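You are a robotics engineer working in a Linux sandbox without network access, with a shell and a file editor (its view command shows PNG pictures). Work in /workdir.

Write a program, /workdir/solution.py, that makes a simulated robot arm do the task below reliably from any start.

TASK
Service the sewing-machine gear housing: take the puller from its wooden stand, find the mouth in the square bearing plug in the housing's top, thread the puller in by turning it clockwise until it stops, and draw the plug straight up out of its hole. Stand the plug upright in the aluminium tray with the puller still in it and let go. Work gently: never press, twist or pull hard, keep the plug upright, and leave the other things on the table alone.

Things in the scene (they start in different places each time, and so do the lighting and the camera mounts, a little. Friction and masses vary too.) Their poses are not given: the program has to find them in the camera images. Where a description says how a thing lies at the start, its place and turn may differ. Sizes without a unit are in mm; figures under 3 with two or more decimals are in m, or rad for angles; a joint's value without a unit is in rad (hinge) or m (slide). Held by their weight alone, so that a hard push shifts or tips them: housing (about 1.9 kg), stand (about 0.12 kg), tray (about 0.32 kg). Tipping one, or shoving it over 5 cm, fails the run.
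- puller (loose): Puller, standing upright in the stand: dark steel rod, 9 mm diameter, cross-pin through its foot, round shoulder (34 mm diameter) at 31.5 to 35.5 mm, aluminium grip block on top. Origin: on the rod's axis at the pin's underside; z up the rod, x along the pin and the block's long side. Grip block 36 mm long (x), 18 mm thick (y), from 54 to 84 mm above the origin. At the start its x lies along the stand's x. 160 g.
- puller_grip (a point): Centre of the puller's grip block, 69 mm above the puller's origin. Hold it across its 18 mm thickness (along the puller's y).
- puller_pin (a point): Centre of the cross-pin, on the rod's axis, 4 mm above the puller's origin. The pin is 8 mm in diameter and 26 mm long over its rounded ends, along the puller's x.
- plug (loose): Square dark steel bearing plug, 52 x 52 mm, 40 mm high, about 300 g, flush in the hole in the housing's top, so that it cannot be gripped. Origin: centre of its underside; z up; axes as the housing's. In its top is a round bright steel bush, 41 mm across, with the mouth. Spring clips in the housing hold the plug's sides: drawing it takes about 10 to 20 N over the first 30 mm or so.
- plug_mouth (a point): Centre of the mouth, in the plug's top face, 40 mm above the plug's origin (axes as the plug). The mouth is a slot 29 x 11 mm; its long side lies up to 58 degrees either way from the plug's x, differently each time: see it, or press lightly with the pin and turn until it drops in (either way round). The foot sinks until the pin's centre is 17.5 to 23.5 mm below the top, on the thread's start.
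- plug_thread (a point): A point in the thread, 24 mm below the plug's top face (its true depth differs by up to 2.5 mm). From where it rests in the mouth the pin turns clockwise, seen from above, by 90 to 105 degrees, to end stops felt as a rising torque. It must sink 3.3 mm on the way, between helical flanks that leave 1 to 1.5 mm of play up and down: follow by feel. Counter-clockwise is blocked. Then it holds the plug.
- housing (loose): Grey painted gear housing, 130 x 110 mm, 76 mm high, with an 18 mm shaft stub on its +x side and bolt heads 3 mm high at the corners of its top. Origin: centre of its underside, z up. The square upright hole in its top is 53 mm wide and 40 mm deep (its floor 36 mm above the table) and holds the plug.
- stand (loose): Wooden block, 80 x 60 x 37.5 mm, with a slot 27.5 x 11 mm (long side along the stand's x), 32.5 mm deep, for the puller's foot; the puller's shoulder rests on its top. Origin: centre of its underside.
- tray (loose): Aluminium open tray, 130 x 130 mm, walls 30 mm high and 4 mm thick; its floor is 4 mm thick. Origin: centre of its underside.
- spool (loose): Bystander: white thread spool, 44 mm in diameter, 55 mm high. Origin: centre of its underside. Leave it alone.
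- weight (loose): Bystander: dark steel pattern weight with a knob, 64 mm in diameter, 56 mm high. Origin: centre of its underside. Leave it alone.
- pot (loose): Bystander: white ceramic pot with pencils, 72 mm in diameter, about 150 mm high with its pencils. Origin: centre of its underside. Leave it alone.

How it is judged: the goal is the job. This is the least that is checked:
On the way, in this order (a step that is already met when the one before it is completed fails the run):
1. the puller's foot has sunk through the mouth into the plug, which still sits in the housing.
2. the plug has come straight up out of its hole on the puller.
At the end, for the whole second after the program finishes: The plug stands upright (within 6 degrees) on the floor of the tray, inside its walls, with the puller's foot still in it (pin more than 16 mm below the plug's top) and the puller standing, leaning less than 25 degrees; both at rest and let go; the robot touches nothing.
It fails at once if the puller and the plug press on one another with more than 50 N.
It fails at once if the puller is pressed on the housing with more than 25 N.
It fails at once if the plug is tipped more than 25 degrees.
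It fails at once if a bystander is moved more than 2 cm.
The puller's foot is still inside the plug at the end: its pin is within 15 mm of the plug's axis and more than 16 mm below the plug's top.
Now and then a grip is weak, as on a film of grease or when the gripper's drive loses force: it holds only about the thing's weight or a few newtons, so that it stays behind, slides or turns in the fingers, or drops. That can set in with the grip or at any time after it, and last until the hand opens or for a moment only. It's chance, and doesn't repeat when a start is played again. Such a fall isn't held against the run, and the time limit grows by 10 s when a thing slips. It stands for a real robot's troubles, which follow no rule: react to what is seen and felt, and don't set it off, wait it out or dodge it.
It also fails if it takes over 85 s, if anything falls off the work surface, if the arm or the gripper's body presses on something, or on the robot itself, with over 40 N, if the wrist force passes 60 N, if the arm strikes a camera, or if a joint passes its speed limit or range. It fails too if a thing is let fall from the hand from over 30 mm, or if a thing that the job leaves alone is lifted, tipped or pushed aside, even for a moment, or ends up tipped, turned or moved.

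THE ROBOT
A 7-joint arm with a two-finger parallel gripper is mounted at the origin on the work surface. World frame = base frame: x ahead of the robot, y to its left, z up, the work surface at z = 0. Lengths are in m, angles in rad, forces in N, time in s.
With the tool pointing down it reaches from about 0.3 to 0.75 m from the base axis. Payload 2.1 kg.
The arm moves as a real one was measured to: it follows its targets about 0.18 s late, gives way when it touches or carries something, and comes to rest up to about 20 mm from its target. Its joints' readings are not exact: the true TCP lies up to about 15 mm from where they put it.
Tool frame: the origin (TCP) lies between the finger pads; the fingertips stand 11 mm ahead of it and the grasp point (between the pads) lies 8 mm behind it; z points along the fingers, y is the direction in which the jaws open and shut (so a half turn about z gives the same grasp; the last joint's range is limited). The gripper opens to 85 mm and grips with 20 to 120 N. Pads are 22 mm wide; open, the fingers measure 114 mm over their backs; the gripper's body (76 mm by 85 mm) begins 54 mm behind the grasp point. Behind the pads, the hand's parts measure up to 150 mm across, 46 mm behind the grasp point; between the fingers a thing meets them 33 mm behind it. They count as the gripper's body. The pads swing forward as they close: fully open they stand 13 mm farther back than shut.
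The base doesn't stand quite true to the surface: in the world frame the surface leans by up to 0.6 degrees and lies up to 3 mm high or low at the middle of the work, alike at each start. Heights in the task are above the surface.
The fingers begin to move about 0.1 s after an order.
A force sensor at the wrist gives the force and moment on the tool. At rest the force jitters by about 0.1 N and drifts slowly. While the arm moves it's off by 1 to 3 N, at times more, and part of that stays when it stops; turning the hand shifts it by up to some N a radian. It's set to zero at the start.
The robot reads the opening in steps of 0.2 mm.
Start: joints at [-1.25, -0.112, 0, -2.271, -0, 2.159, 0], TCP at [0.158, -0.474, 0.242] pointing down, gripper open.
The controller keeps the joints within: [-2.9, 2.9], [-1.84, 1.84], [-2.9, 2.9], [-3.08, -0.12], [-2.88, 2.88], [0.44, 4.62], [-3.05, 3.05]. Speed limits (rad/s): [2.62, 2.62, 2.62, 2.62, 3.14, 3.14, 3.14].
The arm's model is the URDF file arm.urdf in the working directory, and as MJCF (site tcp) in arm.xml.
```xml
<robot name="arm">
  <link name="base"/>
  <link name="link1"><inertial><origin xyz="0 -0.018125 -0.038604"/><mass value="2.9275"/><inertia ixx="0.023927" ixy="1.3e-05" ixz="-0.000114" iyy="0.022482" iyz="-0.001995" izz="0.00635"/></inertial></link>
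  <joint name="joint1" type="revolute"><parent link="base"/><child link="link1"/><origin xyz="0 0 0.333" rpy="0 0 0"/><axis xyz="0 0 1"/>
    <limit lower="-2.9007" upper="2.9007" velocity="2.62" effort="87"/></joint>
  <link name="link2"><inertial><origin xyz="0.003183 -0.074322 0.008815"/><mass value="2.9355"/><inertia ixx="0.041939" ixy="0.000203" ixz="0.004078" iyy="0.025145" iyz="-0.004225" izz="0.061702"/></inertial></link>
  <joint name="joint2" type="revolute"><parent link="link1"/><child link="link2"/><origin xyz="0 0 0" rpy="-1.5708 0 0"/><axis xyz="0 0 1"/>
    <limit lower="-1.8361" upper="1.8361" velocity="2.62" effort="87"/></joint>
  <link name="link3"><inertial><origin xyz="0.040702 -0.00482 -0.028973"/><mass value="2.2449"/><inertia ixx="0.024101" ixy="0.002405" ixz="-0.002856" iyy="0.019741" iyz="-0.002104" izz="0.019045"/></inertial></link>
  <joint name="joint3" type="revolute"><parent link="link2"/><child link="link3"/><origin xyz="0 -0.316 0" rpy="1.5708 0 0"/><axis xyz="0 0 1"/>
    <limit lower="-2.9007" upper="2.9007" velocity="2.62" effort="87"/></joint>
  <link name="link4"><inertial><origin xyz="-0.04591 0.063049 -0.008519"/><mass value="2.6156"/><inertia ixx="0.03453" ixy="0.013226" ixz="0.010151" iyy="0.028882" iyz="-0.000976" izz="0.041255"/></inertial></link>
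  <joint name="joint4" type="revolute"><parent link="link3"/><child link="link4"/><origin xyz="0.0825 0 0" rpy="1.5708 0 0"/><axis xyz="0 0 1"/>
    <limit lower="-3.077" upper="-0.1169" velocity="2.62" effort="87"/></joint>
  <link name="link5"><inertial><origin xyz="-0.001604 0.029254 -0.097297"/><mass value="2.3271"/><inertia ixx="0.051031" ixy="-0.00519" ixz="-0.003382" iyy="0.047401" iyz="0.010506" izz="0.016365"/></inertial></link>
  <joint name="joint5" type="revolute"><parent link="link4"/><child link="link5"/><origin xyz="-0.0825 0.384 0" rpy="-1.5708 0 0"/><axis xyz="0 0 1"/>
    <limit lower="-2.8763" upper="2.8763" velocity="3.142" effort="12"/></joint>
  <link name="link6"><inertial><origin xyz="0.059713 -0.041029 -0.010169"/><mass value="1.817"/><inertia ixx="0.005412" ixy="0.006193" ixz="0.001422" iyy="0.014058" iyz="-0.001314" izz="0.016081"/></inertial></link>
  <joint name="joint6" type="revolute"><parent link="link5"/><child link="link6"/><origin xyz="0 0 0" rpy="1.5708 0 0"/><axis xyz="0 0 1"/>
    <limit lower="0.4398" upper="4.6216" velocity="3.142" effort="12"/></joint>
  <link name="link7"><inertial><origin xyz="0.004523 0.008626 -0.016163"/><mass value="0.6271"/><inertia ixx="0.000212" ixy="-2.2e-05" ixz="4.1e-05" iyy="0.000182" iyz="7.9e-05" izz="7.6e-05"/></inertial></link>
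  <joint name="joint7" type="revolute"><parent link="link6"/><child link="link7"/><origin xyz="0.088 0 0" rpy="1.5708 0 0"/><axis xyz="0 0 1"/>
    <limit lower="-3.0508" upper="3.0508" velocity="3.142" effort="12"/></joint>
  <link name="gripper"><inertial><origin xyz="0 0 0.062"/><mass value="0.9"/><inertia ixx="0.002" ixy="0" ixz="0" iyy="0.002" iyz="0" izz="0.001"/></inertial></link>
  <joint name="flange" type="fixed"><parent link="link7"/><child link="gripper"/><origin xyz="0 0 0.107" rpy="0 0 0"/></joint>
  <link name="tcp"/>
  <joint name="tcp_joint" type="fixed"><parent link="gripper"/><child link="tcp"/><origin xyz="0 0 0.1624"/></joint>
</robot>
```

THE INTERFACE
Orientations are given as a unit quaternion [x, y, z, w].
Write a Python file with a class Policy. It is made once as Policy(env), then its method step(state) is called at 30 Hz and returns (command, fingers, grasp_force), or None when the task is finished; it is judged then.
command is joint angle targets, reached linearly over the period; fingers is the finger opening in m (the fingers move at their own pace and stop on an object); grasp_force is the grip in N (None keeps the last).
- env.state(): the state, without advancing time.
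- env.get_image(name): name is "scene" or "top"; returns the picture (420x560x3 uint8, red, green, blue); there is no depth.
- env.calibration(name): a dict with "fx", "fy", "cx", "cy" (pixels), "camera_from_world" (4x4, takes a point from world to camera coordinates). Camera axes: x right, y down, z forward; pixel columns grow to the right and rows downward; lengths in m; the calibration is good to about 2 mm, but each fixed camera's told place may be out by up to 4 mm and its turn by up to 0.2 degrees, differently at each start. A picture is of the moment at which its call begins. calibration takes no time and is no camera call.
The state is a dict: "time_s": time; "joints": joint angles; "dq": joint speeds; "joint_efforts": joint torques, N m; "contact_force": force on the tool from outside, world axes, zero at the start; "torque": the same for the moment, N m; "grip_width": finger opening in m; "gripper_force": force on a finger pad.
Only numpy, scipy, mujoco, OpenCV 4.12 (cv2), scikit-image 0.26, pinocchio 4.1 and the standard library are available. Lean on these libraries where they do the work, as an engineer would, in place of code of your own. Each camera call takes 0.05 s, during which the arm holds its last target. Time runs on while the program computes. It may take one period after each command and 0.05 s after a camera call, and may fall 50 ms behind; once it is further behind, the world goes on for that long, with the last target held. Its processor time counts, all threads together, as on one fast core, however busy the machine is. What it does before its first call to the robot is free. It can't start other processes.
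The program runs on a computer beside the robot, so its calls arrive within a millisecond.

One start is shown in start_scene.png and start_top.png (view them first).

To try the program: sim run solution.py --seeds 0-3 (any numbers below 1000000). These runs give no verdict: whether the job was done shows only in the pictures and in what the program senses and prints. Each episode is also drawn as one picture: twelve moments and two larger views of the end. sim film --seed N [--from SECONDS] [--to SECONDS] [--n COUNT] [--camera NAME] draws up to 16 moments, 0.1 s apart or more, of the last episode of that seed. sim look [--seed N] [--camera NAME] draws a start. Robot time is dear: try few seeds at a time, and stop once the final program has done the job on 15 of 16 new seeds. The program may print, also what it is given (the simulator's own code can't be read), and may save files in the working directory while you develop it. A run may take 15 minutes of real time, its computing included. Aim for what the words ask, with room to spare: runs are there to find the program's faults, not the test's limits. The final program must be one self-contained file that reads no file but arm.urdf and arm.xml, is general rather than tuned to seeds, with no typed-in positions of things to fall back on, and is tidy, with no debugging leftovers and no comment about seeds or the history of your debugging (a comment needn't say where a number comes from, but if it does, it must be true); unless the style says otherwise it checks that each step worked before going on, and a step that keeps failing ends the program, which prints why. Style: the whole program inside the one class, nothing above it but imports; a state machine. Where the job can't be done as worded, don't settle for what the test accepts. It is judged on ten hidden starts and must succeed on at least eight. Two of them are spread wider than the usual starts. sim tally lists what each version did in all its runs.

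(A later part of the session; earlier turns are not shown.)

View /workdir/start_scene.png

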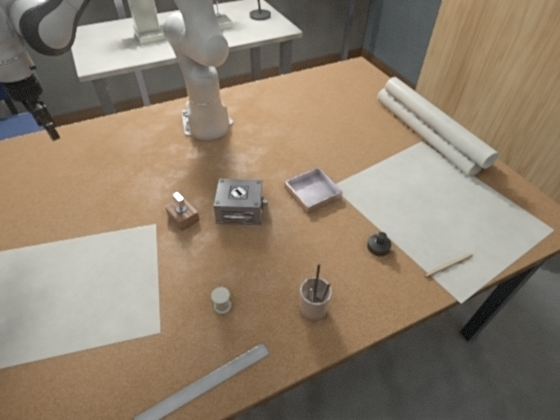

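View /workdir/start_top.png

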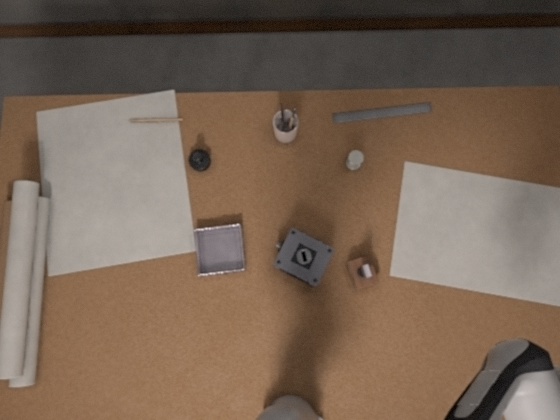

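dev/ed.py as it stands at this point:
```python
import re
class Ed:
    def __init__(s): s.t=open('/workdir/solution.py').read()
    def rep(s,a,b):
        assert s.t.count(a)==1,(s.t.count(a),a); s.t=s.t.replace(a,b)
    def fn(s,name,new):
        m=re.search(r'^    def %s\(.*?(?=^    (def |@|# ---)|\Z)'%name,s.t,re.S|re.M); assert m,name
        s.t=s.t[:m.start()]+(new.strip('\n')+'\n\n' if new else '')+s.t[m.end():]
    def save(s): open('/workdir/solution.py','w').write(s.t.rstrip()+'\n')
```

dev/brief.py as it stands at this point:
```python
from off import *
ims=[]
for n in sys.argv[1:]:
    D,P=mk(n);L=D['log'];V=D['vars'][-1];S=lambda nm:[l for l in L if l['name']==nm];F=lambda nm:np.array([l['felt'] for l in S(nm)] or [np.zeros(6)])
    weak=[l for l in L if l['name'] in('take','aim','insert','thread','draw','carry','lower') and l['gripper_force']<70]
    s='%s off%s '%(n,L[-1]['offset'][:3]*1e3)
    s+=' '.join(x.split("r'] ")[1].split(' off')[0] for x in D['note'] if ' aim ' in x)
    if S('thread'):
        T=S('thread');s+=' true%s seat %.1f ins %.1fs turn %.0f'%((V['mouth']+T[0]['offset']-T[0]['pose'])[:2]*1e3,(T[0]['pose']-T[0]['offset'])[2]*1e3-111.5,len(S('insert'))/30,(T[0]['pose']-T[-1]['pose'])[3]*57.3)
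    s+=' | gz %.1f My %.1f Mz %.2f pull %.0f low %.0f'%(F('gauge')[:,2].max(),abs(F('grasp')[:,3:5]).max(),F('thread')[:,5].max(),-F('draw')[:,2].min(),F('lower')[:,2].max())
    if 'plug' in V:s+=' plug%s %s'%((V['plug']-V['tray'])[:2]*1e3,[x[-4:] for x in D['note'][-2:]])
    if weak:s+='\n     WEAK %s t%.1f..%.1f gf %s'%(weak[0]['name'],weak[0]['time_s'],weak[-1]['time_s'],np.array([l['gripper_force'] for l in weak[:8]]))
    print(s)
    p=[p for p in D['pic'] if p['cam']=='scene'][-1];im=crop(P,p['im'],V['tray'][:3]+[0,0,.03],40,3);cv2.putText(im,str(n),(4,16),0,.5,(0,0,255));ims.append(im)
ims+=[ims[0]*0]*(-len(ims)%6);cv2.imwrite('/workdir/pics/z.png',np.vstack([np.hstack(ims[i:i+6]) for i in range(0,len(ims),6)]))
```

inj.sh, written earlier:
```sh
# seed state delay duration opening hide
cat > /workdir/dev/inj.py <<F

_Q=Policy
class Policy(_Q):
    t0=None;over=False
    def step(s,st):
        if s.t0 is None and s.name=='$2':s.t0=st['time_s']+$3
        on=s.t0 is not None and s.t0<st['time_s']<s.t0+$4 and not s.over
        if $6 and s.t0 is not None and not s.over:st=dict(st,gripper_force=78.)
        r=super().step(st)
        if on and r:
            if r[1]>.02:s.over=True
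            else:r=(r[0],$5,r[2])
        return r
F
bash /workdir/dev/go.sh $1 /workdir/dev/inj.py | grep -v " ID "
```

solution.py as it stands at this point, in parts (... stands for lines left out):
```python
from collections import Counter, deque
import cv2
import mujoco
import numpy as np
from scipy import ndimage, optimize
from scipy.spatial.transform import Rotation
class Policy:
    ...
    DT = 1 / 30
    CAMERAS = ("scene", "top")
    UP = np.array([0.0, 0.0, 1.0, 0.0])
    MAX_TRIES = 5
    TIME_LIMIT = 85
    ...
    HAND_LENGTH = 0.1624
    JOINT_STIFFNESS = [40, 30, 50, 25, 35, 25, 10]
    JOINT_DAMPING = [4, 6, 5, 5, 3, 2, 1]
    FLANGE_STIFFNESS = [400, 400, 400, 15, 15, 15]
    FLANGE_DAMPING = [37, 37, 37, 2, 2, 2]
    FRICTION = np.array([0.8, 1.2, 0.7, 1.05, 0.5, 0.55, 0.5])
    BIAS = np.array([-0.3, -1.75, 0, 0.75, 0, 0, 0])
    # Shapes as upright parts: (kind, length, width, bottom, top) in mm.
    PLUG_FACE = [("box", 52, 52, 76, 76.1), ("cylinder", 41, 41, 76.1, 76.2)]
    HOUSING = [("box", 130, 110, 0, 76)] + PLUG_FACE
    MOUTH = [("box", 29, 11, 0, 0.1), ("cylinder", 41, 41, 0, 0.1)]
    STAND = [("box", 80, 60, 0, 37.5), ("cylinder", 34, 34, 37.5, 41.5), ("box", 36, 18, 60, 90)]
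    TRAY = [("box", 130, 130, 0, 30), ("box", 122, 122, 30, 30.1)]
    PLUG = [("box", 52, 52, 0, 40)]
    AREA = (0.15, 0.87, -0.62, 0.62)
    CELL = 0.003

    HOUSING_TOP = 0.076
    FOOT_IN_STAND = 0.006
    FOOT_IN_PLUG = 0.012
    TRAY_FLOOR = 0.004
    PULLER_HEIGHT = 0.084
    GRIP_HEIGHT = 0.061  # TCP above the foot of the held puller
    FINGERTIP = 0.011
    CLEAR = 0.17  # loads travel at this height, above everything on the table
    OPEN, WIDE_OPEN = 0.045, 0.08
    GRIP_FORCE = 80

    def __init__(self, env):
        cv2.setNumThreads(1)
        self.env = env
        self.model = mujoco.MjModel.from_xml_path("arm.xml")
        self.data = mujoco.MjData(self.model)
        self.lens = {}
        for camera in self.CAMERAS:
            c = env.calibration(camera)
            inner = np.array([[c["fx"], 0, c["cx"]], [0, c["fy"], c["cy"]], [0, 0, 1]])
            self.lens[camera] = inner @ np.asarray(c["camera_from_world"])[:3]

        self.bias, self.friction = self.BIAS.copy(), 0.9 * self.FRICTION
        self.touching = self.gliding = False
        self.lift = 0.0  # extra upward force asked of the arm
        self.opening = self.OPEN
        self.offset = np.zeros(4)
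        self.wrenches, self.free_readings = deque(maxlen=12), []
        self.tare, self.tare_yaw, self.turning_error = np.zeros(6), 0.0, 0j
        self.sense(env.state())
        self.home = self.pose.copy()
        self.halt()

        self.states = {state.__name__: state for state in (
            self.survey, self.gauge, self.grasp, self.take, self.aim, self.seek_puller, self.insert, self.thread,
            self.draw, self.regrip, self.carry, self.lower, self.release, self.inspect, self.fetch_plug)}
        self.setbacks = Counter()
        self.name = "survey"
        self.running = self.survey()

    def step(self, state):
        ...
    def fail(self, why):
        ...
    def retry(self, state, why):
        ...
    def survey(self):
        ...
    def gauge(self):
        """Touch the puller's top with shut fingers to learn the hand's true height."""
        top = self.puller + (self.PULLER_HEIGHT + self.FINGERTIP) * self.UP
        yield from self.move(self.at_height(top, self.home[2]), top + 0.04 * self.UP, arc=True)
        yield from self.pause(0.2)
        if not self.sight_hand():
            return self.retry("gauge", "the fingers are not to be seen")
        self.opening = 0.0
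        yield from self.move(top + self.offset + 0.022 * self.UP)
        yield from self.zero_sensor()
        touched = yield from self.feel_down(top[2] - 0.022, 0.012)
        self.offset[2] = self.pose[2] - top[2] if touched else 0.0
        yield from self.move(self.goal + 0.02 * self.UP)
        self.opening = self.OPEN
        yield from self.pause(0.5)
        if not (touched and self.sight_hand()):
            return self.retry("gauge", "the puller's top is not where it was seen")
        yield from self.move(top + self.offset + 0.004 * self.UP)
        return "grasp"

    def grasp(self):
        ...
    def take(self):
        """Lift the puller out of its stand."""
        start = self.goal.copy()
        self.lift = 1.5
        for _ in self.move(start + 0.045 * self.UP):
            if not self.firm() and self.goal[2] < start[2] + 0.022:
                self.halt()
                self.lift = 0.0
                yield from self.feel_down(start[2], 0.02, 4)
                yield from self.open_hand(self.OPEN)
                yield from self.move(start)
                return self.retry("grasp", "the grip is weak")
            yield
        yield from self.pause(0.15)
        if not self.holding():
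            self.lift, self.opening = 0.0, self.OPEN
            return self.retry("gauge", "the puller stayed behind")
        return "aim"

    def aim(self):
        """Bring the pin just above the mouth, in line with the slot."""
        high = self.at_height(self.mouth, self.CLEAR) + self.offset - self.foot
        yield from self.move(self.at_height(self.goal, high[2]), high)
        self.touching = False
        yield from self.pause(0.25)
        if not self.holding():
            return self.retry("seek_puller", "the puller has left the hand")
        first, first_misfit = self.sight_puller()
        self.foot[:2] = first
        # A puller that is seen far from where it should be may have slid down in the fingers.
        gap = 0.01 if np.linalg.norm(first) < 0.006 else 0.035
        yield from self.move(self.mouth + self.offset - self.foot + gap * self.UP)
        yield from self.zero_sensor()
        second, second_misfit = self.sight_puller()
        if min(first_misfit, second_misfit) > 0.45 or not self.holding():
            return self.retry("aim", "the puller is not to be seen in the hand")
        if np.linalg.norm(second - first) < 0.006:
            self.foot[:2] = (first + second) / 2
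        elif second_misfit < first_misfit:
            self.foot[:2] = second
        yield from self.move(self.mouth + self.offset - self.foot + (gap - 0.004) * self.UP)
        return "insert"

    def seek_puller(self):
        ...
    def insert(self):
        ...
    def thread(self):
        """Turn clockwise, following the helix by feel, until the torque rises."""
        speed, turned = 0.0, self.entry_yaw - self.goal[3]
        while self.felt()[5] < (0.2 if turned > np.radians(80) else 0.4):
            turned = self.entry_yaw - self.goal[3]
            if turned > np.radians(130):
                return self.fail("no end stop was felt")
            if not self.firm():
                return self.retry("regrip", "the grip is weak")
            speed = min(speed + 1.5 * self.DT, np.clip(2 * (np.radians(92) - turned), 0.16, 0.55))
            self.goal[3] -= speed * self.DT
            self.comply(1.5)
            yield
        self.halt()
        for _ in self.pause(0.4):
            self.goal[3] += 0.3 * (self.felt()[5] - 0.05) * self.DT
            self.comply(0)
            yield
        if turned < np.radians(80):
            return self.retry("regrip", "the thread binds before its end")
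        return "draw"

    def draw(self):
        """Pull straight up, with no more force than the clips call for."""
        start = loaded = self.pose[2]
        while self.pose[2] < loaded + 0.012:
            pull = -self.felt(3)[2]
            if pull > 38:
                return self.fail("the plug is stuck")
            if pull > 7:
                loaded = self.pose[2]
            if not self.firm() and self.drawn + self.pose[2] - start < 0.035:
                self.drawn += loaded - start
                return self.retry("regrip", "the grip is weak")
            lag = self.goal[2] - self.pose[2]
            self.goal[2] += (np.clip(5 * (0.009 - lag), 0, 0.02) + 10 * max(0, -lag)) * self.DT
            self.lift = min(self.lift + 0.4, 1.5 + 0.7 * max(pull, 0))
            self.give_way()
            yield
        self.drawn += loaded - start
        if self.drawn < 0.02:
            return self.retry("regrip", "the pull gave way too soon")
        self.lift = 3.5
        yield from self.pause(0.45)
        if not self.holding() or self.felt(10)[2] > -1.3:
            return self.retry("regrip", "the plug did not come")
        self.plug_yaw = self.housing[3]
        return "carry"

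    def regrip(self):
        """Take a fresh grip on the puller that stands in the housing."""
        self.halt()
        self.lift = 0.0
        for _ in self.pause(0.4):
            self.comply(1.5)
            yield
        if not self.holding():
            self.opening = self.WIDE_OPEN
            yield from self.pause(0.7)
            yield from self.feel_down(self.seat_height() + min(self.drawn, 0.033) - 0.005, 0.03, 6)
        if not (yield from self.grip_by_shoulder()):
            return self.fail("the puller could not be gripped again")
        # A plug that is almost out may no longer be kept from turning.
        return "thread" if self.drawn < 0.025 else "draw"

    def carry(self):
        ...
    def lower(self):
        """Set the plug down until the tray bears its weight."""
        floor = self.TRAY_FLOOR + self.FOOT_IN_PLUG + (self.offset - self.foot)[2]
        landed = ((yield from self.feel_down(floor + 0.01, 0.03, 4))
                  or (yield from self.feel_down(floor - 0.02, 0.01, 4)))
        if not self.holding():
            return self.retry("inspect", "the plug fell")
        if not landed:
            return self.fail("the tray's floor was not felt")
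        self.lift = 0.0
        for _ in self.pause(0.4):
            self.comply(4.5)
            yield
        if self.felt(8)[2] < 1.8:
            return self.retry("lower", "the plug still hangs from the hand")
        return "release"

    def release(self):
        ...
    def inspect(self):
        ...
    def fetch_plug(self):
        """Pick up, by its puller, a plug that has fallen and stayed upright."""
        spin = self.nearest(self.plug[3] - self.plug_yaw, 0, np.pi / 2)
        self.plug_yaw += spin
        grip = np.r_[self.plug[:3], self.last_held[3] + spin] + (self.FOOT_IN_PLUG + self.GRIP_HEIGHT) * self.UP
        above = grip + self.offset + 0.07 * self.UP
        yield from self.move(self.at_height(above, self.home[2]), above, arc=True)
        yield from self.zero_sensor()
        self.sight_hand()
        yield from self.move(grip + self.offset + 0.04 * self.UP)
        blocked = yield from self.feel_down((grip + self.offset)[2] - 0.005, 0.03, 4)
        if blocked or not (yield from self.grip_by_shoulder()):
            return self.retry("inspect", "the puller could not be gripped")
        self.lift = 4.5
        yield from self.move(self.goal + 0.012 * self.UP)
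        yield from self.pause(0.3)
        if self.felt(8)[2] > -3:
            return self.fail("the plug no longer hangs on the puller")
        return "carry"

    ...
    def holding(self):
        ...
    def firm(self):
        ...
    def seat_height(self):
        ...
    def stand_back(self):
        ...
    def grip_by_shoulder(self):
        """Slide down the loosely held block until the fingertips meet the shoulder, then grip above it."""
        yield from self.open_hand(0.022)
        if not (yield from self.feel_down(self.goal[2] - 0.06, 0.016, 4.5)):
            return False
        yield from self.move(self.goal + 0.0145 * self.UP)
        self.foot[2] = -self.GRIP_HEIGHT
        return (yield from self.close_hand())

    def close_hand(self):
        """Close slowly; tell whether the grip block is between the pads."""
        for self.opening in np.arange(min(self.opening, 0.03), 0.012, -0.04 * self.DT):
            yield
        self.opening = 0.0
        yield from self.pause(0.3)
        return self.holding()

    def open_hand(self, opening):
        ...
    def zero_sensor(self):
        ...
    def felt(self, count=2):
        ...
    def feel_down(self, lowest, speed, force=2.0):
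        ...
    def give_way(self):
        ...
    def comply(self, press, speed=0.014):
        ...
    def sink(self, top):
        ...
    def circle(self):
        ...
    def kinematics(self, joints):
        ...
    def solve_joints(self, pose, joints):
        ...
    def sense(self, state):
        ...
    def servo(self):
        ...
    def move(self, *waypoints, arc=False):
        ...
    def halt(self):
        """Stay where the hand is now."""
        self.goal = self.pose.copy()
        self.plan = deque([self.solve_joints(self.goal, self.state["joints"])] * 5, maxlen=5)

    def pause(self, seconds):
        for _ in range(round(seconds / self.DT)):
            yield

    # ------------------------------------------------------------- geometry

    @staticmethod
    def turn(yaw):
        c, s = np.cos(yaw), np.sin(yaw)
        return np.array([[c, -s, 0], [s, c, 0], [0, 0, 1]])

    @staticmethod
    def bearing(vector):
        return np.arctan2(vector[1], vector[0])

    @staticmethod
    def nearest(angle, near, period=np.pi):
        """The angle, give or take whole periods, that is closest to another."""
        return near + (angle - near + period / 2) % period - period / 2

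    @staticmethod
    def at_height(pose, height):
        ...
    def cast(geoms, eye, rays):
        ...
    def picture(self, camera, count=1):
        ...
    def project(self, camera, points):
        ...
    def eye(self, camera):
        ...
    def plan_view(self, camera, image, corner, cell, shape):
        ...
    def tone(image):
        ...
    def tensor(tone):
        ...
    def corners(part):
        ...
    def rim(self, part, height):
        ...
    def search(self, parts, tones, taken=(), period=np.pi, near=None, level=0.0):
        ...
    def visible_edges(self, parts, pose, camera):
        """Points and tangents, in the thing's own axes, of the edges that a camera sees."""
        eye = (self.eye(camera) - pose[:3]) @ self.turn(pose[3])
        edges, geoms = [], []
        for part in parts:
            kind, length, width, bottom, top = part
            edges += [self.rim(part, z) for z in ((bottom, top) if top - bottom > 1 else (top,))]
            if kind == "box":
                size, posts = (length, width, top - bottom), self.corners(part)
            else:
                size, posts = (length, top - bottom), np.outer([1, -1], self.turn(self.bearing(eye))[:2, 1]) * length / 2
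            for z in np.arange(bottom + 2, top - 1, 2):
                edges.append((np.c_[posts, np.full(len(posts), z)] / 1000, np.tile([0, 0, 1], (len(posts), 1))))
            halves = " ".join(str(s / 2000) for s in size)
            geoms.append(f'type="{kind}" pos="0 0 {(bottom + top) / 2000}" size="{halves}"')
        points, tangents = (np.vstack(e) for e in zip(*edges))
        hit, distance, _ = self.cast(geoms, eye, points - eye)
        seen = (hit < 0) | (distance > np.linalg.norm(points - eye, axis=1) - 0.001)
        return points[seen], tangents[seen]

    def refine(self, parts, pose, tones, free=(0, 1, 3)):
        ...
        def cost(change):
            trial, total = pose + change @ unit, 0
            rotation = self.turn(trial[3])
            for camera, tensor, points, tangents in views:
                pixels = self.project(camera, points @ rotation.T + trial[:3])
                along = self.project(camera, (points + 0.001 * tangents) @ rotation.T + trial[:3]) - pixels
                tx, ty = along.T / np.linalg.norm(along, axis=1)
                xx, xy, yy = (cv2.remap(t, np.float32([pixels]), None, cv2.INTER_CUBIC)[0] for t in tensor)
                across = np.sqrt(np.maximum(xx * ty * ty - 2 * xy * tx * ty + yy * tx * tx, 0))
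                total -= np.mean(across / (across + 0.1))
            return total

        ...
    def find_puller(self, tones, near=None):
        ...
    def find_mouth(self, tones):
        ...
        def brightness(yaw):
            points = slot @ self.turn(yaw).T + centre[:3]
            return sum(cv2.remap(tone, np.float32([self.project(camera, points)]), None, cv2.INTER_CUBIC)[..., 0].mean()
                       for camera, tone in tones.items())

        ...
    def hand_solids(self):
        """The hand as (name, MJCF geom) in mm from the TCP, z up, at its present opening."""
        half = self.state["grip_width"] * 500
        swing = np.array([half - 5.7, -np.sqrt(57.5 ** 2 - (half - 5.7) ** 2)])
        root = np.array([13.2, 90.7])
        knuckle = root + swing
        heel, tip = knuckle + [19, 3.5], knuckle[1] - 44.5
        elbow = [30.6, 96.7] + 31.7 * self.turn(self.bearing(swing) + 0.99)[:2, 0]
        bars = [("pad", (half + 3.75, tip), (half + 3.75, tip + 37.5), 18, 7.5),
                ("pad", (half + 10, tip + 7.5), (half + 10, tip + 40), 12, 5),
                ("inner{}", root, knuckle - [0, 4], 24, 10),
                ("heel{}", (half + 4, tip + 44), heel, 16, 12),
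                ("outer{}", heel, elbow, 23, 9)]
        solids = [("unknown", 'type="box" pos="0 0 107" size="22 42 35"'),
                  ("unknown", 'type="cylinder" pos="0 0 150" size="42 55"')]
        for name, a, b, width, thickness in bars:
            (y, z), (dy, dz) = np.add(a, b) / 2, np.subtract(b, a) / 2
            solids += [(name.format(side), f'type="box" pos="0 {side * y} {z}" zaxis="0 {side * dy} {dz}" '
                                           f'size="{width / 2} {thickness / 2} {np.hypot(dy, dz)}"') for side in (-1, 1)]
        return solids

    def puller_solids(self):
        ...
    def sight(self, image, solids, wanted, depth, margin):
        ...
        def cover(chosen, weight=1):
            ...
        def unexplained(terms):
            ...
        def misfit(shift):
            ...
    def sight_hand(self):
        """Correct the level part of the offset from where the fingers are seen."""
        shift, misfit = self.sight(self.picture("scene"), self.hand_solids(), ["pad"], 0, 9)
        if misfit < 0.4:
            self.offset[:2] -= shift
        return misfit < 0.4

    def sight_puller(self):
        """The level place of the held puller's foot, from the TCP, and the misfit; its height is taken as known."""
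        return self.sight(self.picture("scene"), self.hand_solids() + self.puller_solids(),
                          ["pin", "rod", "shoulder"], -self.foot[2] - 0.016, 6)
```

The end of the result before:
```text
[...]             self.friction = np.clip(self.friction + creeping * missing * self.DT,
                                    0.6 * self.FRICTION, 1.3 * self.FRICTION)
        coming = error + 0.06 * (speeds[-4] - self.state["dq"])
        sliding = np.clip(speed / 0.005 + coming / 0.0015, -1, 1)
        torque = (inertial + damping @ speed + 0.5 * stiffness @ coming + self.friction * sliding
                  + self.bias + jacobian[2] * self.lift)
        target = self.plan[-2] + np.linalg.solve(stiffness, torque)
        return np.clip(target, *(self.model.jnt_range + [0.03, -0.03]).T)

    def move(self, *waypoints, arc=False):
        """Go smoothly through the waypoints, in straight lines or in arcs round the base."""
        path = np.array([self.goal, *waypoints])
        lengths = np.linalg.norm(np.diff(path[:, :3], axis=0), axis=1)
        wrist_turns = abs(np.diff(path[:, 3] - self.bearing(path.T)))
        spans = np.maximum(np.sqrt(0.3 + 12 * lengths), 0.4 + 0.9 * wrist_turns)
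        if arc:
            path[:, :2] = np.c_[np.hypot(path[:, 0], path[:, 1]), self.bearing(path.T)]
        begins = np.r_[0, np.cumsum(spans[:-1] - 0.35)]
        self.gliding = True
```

```bash
cd /workdir; cat > dev/m9.py <<'E'
from ed import *
e=Ed()
e.rep("""            if pull > 38:
                return self.fail("the plug is stuck")
""","""            if pull > 32 or self.drawn + loaded - start > 0.05:
                self.lift = 1.5
                yield from self.move(self.at_height(self.goal, start))
                return self.retry("thread", "the plug is jammed")
""")
e.rep("""        self.foot[2] = -self.GRIP_HEIGHT
""","""        yield from self.zero_sensor()
        self.tare[2] -= self.PULLER_WEIGHT
        self.foot[2] = -self.GRIP_HEIGHT
""")
e.rep("self.felt(8)[2] > -3:","self.felt(8)[2] > -0.45 * self.PLUG_WEIGHT:")
e.rep("self.felt(10)[2] > -1.3:","self.felt(10)[2] > -0.45 * self.PLUG_WEIGHT:")
e.rep("self.felt(8)[2] < 1.8:","self.felt(8)[2] < 0.6 * self.PLUG_WEIGHT:")
e.rep("self.comply(4.5)","self.comply(self.PULLER_WEIGHT + self.PLUG_WEIGHT)")
e.rep("self.lift = 4.5","self.lift = self.PULLER_WEIGHT + self.PLUG_WEIGHT")
e.rep("self.lift = 3.5","self.lift = self.PULLER_WEIGHT + 0.7 * self.PLUG_WEIGHT")
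e.rep("0.4, 1.5 + 0.7","0.4, self.PULLER_WEIGHT + 0.7")
e.t=e.t.replace("self.lift = 1.5","self.lift = self.PULLER_WEIGHT").replace("self.comply(1.5)","self.comply(self.PULLER_WEIGHT)")
e.rep("    GRIP_FORCE = 80\n","    GRIP_FORCE = 80\n    PULLER_WEIGHT, PLUG_WEIGHT = 1.55, 2.95\n")
e.rep("    AREA = (0.15, 0.87, -0.62, 0.62)\n    CELL = 0.003\n","    AREA = (0.15, 0.87, -0.62, 0.62)  # x and y ranges that are searched\n    CELL = 0.003\n    WINDOW, REACH = 26, 11  # half size of a sighting's drawing, and how far it may shift, in pixels\n")
e.rep("""        self.offset = np.zeros(4)
        self.wrenches, self.free_readings = deque(maxlen=12), []
""","""        self.offset = np.zeros(4)
        self.foot = -self.GRIP_HEIGHT * self.UP  # the held puller's foot, from the TCP
        self.housing = self.mouth = self.tray = self.puller = self.plug = self.last_held = None
        self.backdrop = self.first_tones = self.stand_score = None
        self.entry_yaw = self.plug_yaw = self.drawn = 0.0
        self.wrenches, self.free_readings = deque(maxlen=10), []
""")
e.rep("""        self.goal = self.pose.copy()
""","""        self.goal, self.gliding = self.pose.copy(), False
""")
e.rep("""        for self.opening in np.arange(min(self.opening, 0.03), 0.012, -0.04 * self.DT):
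""","""        for opening in np.arange(min(self.opening, 0.03), 0.012, -0.04 * self.DT):
            self.opening = opening
""")
e.fn('open_hand','''
    def open_hand(self, width):
        """Bring the fingers slowly to a width."""
        now = self.state["grip_width"]
        for opening in np.linspace(now, width, 2 + int(abs(width - now) / 0.06 / self.DT)):
            self.opening = opening
            yield
        yield from self.pause(0.3)
''')
e.rep("""                size, posts = (length, top - bottom), np.outer([1, -1], self.turn(self.bearing(eye))[:2, 1]) * length / 2
""","""                sideways = self.turn(self.bearing(eye))[:2, 1]
                size, posts = (length, top - bottom), np.outer([1, -1], sideways) * length / 2
""")
e.rep("""            return sum(cv2.remap(tone, np.float32([self.project(camera, points)]), None, cv2.INTER_CUBIC)[..., 0].mean()
                       for camera, tone in tones.items())
""","""            return sum(self.sample(tone, self.project(camera, points))[:, 0].mean() for camera, tone in tones.items())
""")
e.rep("(cv2.remap(t, np.float32([pixels]), None, cv2.INTER_CUBIC)[0] for t in tensor)","(self.sample(layer, pixels) for layer in tensor)")
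e.rep('''    @staticmethod
    def tone(''','''    @staticmethod
    def sample(image, pixels):
        return cv2.remap(image, np.float32([pixels]), None, cv2.INTER_CUBIC)[0]

    @staticmethod
    def tone(''')
e.rep("""        bars = [("pad",""","""        # Each finger is a set of bars: name, both ends as (y, z), width, thickness.
        bars = [("pad",""")
e.fn('sight','''
    def paint(self, solids, wanted, centre, margin):
        """Draw the solids in a window of the scene picture.

        Returns the pixels worth comparing, and the share of each pixel that is covered
        by each face, by the first wanted solid, and by nothing.
        """
        size, fine = 2 * self.WINDOW + 1, 3
        pose = self.pose - self.offset
        ticks = (np.arange(size * fine) + 0.5) / fine - size / 2
        u, v = np.meshgrid(ticks + centre[0], ticks + centre[1])
        rays = np.dstack([u, v, np.ones_like(u)]).reshape(-1, 3) @ np.linalg.inv(self.lens["scene"][:, :3]).T
        names, geoms = zip(*solids)
        axes = self.turn(pose[3])
        hit, _, normal = self.cast(geoms, 1000 * (self.eye("scene") - pose[:3]) @ axes, rays @ axes)

        def cover(chosen, weight=1):
            share = np.float32(np.isin([*names, "nothing"], chosen)[hit] * weight).reshape(u.shape)
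            return cv2.GaussianBlur(cv2.resize(share, (size, size), interpolation=cv2.INTER_AREA), (0, 0), 0.85)

        used = (ndimage.distance_transform_edt(cover(wanted) < 0.3) <= margin) & (cover("unknown") < 0.05)
        faces = np.array([cover(name, side) for name in sorted(set(names)) for side in normal.T ** 2], float)
        return used, faces[faces[:, used].sum(axis=1) > 1], cover(wanted[0]), cover("nothing")

    def align(self, image, centre, used, faces, marker, clear):
        """Shift a drawing over the backdrop until it matches the picture, each face in its best colour.

        Returns the shift in pixels and the share of the picture's change that is left unexplained.
        """
        basis = np.linalg.qr(faces[:, used].T)[0]
        pixels = np.argwhere(used)[:, ::-1] - self.WINDOW
        # The arm changes the backdrop's shade and glare; both may slope across the window.
        slopes = np.c_[np.ones(len(pixels)), pixels / self.WINDOW][:, None].repeat(3, axis=1)
        showing = np.c_[clear[used][:, None].repeat(6, axis=1), np.ones(len(pixels))][:, None]

        def unexplained(terms):
            """Least-squares residual of the last of seven columns against the other six."""
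            terms = terms.reshape(-1, 7)
            return 1 / np.linalg.inv(terms.T @ terms + 1e-6 * np.eye(7))[6, 6]

        def misfit(shift):
            seen, behind = (self.sample(i, pixels + centre + shift) for i in (image, self.backdrop))
            empty = np.dstack([behind[:, :, None] * slopes, slopes, seen])
            drawn = (empty * showing).reshape(len(pixels), -1)
            return unexplained(drawn - basis @ (basis.T @ drawn)) / unexplained(empty)

        middle = self.WINDOW + self.REACH
        now, then = (cv2.getRectSubPix(i, (2 * middle + 1,) * 2, tuple(centre)) for i in (image, self.backdrop))
        change = np.minimum(abs(now - then).sum(axis=2) / (np.maximum(now, then).sum(axis=2) + 30), 0.6)
        match = np.nan_to_num(cv2.matchTemplate(change, 1 - clear, cv2.TM_CCOEFF_NORMED, mask=np.uint8(used)))
        likely = match >= np.quantile(match, 0.8)
        shifts = np.argwhere(likely)[:, ::-1] - float(self.REACH)
        costs = [misfit(shift) for shift in shifts] - 0.5 * match[likely] + 0.008 * np.linalg.norm(shifts, axis=1)
        start = shifts[costs.argmin()]
        fit = optimize.minimize(misfit, start, method="Nelder-Mead", bounds=np.c_[start - 2, start + 2],
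                                options={"initial_simplex": start + 0.7 * np.eye(3, 2), "xatol": 0.04, "fatol": 1})
        # Free colours could also mimic the bare backdrop, so the marker must stand out from it.
        change = cv2.getRectSubPix(change, clear.shape, tuple(middle + fit.x))
        contrast = np.average(change, weights=marker ** 2 + 1e-9) - np.median(change[used & (clear > 0.9)])
        return fit.x, fit.fun if contrast > 0.08 else 1.0

    def sight(self, solids, wanted, depth, margin):
        """How far, on the level, the wanted solids at some depth below the TCP are seen displaced; and the misfit."""
        focus, eye = (self.pose - self.offset - depth * self.UP)[:3], self.eye("scene")
        expected = self.project("scene", focus)
        centre = np.rint(expected)
        shift, misfit = self.align(self.picture("scene"), centre, *self.paint(solids, wanted, centre, margin))
        ray = np.linalg.solve(self.lens["scene"][:, :3], np.r_[expected + shift, 1])
        return (eye + ray * (focus[2] - eye[2]) / ray[2] - focus)[:2], misfit
''')
e.rep('self.sight(self.picture("scene"), self.hand_solids(), [','self.sight(self.hand_solids(), [')
e.rep('''        return self.sight(self.picture("scene"), self.hand_solids() + self.puller_solids(),
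                          ["pin", "rod", "shoulder"], -self.foot[2] - 0.016, 6)''','''        solids = self.hand_solids() + self.puller_solids()
        return self.sight(solids, ["pin", "rod", "shoulder"], -self.foot[2] - 0.016, 6)''')
e.save()
E
python3 dev/m9.py; sed -i 's/s.name,a\[2\]/s.name,a[1]/' dev/wrap.py; awk 'length>120{print NR": "length}' solution.py
bash dev/inj.sh 16 take 0 1.0 0.0184 1; bash dev/inj.sh 19 thread 1.5 99 0.0184 0; python3 dev/brief.py 16 19
```

```text
791: 121
seed 16: ran (63.85 s, 2.15 s of it while the program computed)
  peaks (forces smoothed over 0.04 s; joint_speed as a share of its limit): {'wrist_N': 14.38, 'joint_speed': 0.41}
  printed:
    18.1 s, 'aim': the puller has left the hand; going to 'seek_puller'.
    The plug stands in the tray.
    END done 62.5
1 run
seed 16 drawn, picture: /workdir/pics/film_82_16.png
seed 19: ran (51.82 s, 2.12 s of it while the program computed)
  peaks (forces smoothed over 0.04 s; joint_speed as a share of its limit): {'wrist_N': 15.84, 'joint_speed': 0.37}
  printed:
    26.0 s, 'thread': the grip is weak; going to 'regrip'.
    The plug stands in the tray.
    END done 50.4
1 run
seed 19 drawn, picture: /workdir/pics/film_83_19.png
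16 off[ 6.6 -6.3 10.6] [3.  2.6] 0.10 [1.3 2.3] 0.21 true[1.9 2.7] seat 3.7 ins 2.8s turn 99 | gz 5.3 My 0.4 Mz 0.27 pull 13 low 4 plug[0.7 3.4] ['0.6]', '0.39']
19 off[11.3 -7.1 12.5] [-5.2  1.3] 0.12 [-7.5  1.9] 0.12 true[-3.7 -2.4] seat -2.3 ins 5.6s turn 103 | gz 4.0 My 0.4 Mz 0.26 pull 14 low 5 plug[ 2.5 -5.6] ['2.5]', '0.47']
```

```bash
cd /workdir; sed -n 789,792p solution.py; cat > dev/m10.py <<'E'
from ed import *
e=Ed()
e.rep("""            solids += [(name.format(side), f'type="box" pos="0 {side * y} {z}" zaxis="0 {side * dy} {dz}" '
                                           f'size="{width / 2} {thickness / 2} {np.hypot(dy, dz)}"') for side in (-1, 1)]
""","""            box = f'type="box" size="{width / 2} {thickness / 2} {np.hypot(dy, dz)}"'
            for side in (-1, 1):
                solids.append((name.format(side), f'{box} pos="0 {side * y} {z}" zaxis="0 {side * dy} {dz}"'))
""")
e.save()
E
python3 dev/m10.py; sim run solution.py --seeds 2000-2007 | tee dev/f1.txt
```

```text
            (y, z), (dy, dz) = np.add(a, b) / 2, np.subtract(b, a) / 2
            solids += [(name.format(side), f'type="box" pos="0 {side * y} {z}" zaxis="0 {side * dy} {dz}" '
                                           f'size="{width / 2} {thickness / 2} {np.hypot(dy, dz)}"') for side in (-1, 1)]
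        return solids
seed 2000: ran (45.83 s, 2.13 s of it while the program computed)
  peaks (forces smoothed over 0.04 s; joint_speed as a share of its limit): {'wrist_N': 16.1, 'joint_speed': 0.38}
  printed:
    The plug stands in the tray.
seed 2001: ran (44.18 s, 2.11 s of it while the program computed)
  peaks (forces smoothed over 0.04 s; joint_speed as a share of its limit): {'wrist_N': 13.25, 'joint_speed': 0.44}
  printed:
    The plug stands in the tray.
seed 2002: ran (45.9 s, 2.13 s of it while the program computed)
  peaks (forces smoothed over 0.04 s; joint_speed as a share of its limit): {'wrist_N': 16.5, 'joint_speed': 0.42}
  printed:
    The plug stands in the tray.
seed 2003: ran (44.94 s, 2.14 s of it while the program computed)
  peaks (forces smoothed over 0.04 s; joint_speed as a share of its limit): {'wrist_N': 17.95, 'joint_speed': 0.49}
  printed:
    The plug stands in the tray.
seed 2004: ran (43.97 s, 2.07 s of it while the program computed)
  peaks (forces smoothed over 0.04 s; joint_speed as a share of its limit): {'wrist_N': 14.78, 'joint_speed': 0.4}
  printed:
    The plug stands in the tray.
seed 2005: ran (47.48 s, 2.08 s of it while the program computed)
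  peaks (forces smoothed over 0.04 s; joint_speed as a share of its limit): {'wrist_N': 15.49, 'joint_speed': 0.43}
  printed:
    The plug stands in the tray.
seed 2006: ran (47.78 s, 2.04 s of it while the program computed)
  peaks (forces smoothed over 0.04 s; joint_speed as a share of its limit): {'wrist_N': 16.57, 'joint_speed': 0.48}
  printed:
    14.6 s, 'take': the grip is weak; going to 'grasp'.
    The plug stands in the tray.
seed 2007: ran (45.35 s, 2.05 s of it while the program computed)
  peaks (forces smoothed over 0.04 s; joint_speed as a share of its limit): {'wrist_N': 13.83, 'joint_speed': 0.45}
  printed:
    The plug stands in the tray.
seed 2000 drawn, picture: /workdir/pics/film_91_2000.png
seed 2001 drawn, picture: /workdir/pics/film_91_2001.png
seed 2002 drawn, picture: /workdir/pics/film_91_2002.png
seed 2003 drawn, picture: /workdir/pics/film_91_2003.png
seed 2004 drawn, picture: /workdir/pics/film_91_2004.png
seed 2005 drawn, picture: /workdir/pics/film_91_2005.png
seed 2006 drawn, picture: /workdir/pics/film_91_2006.png
seed 2007 drawn, picture: /workdir/pics/film_91_2007.png
8 run
```

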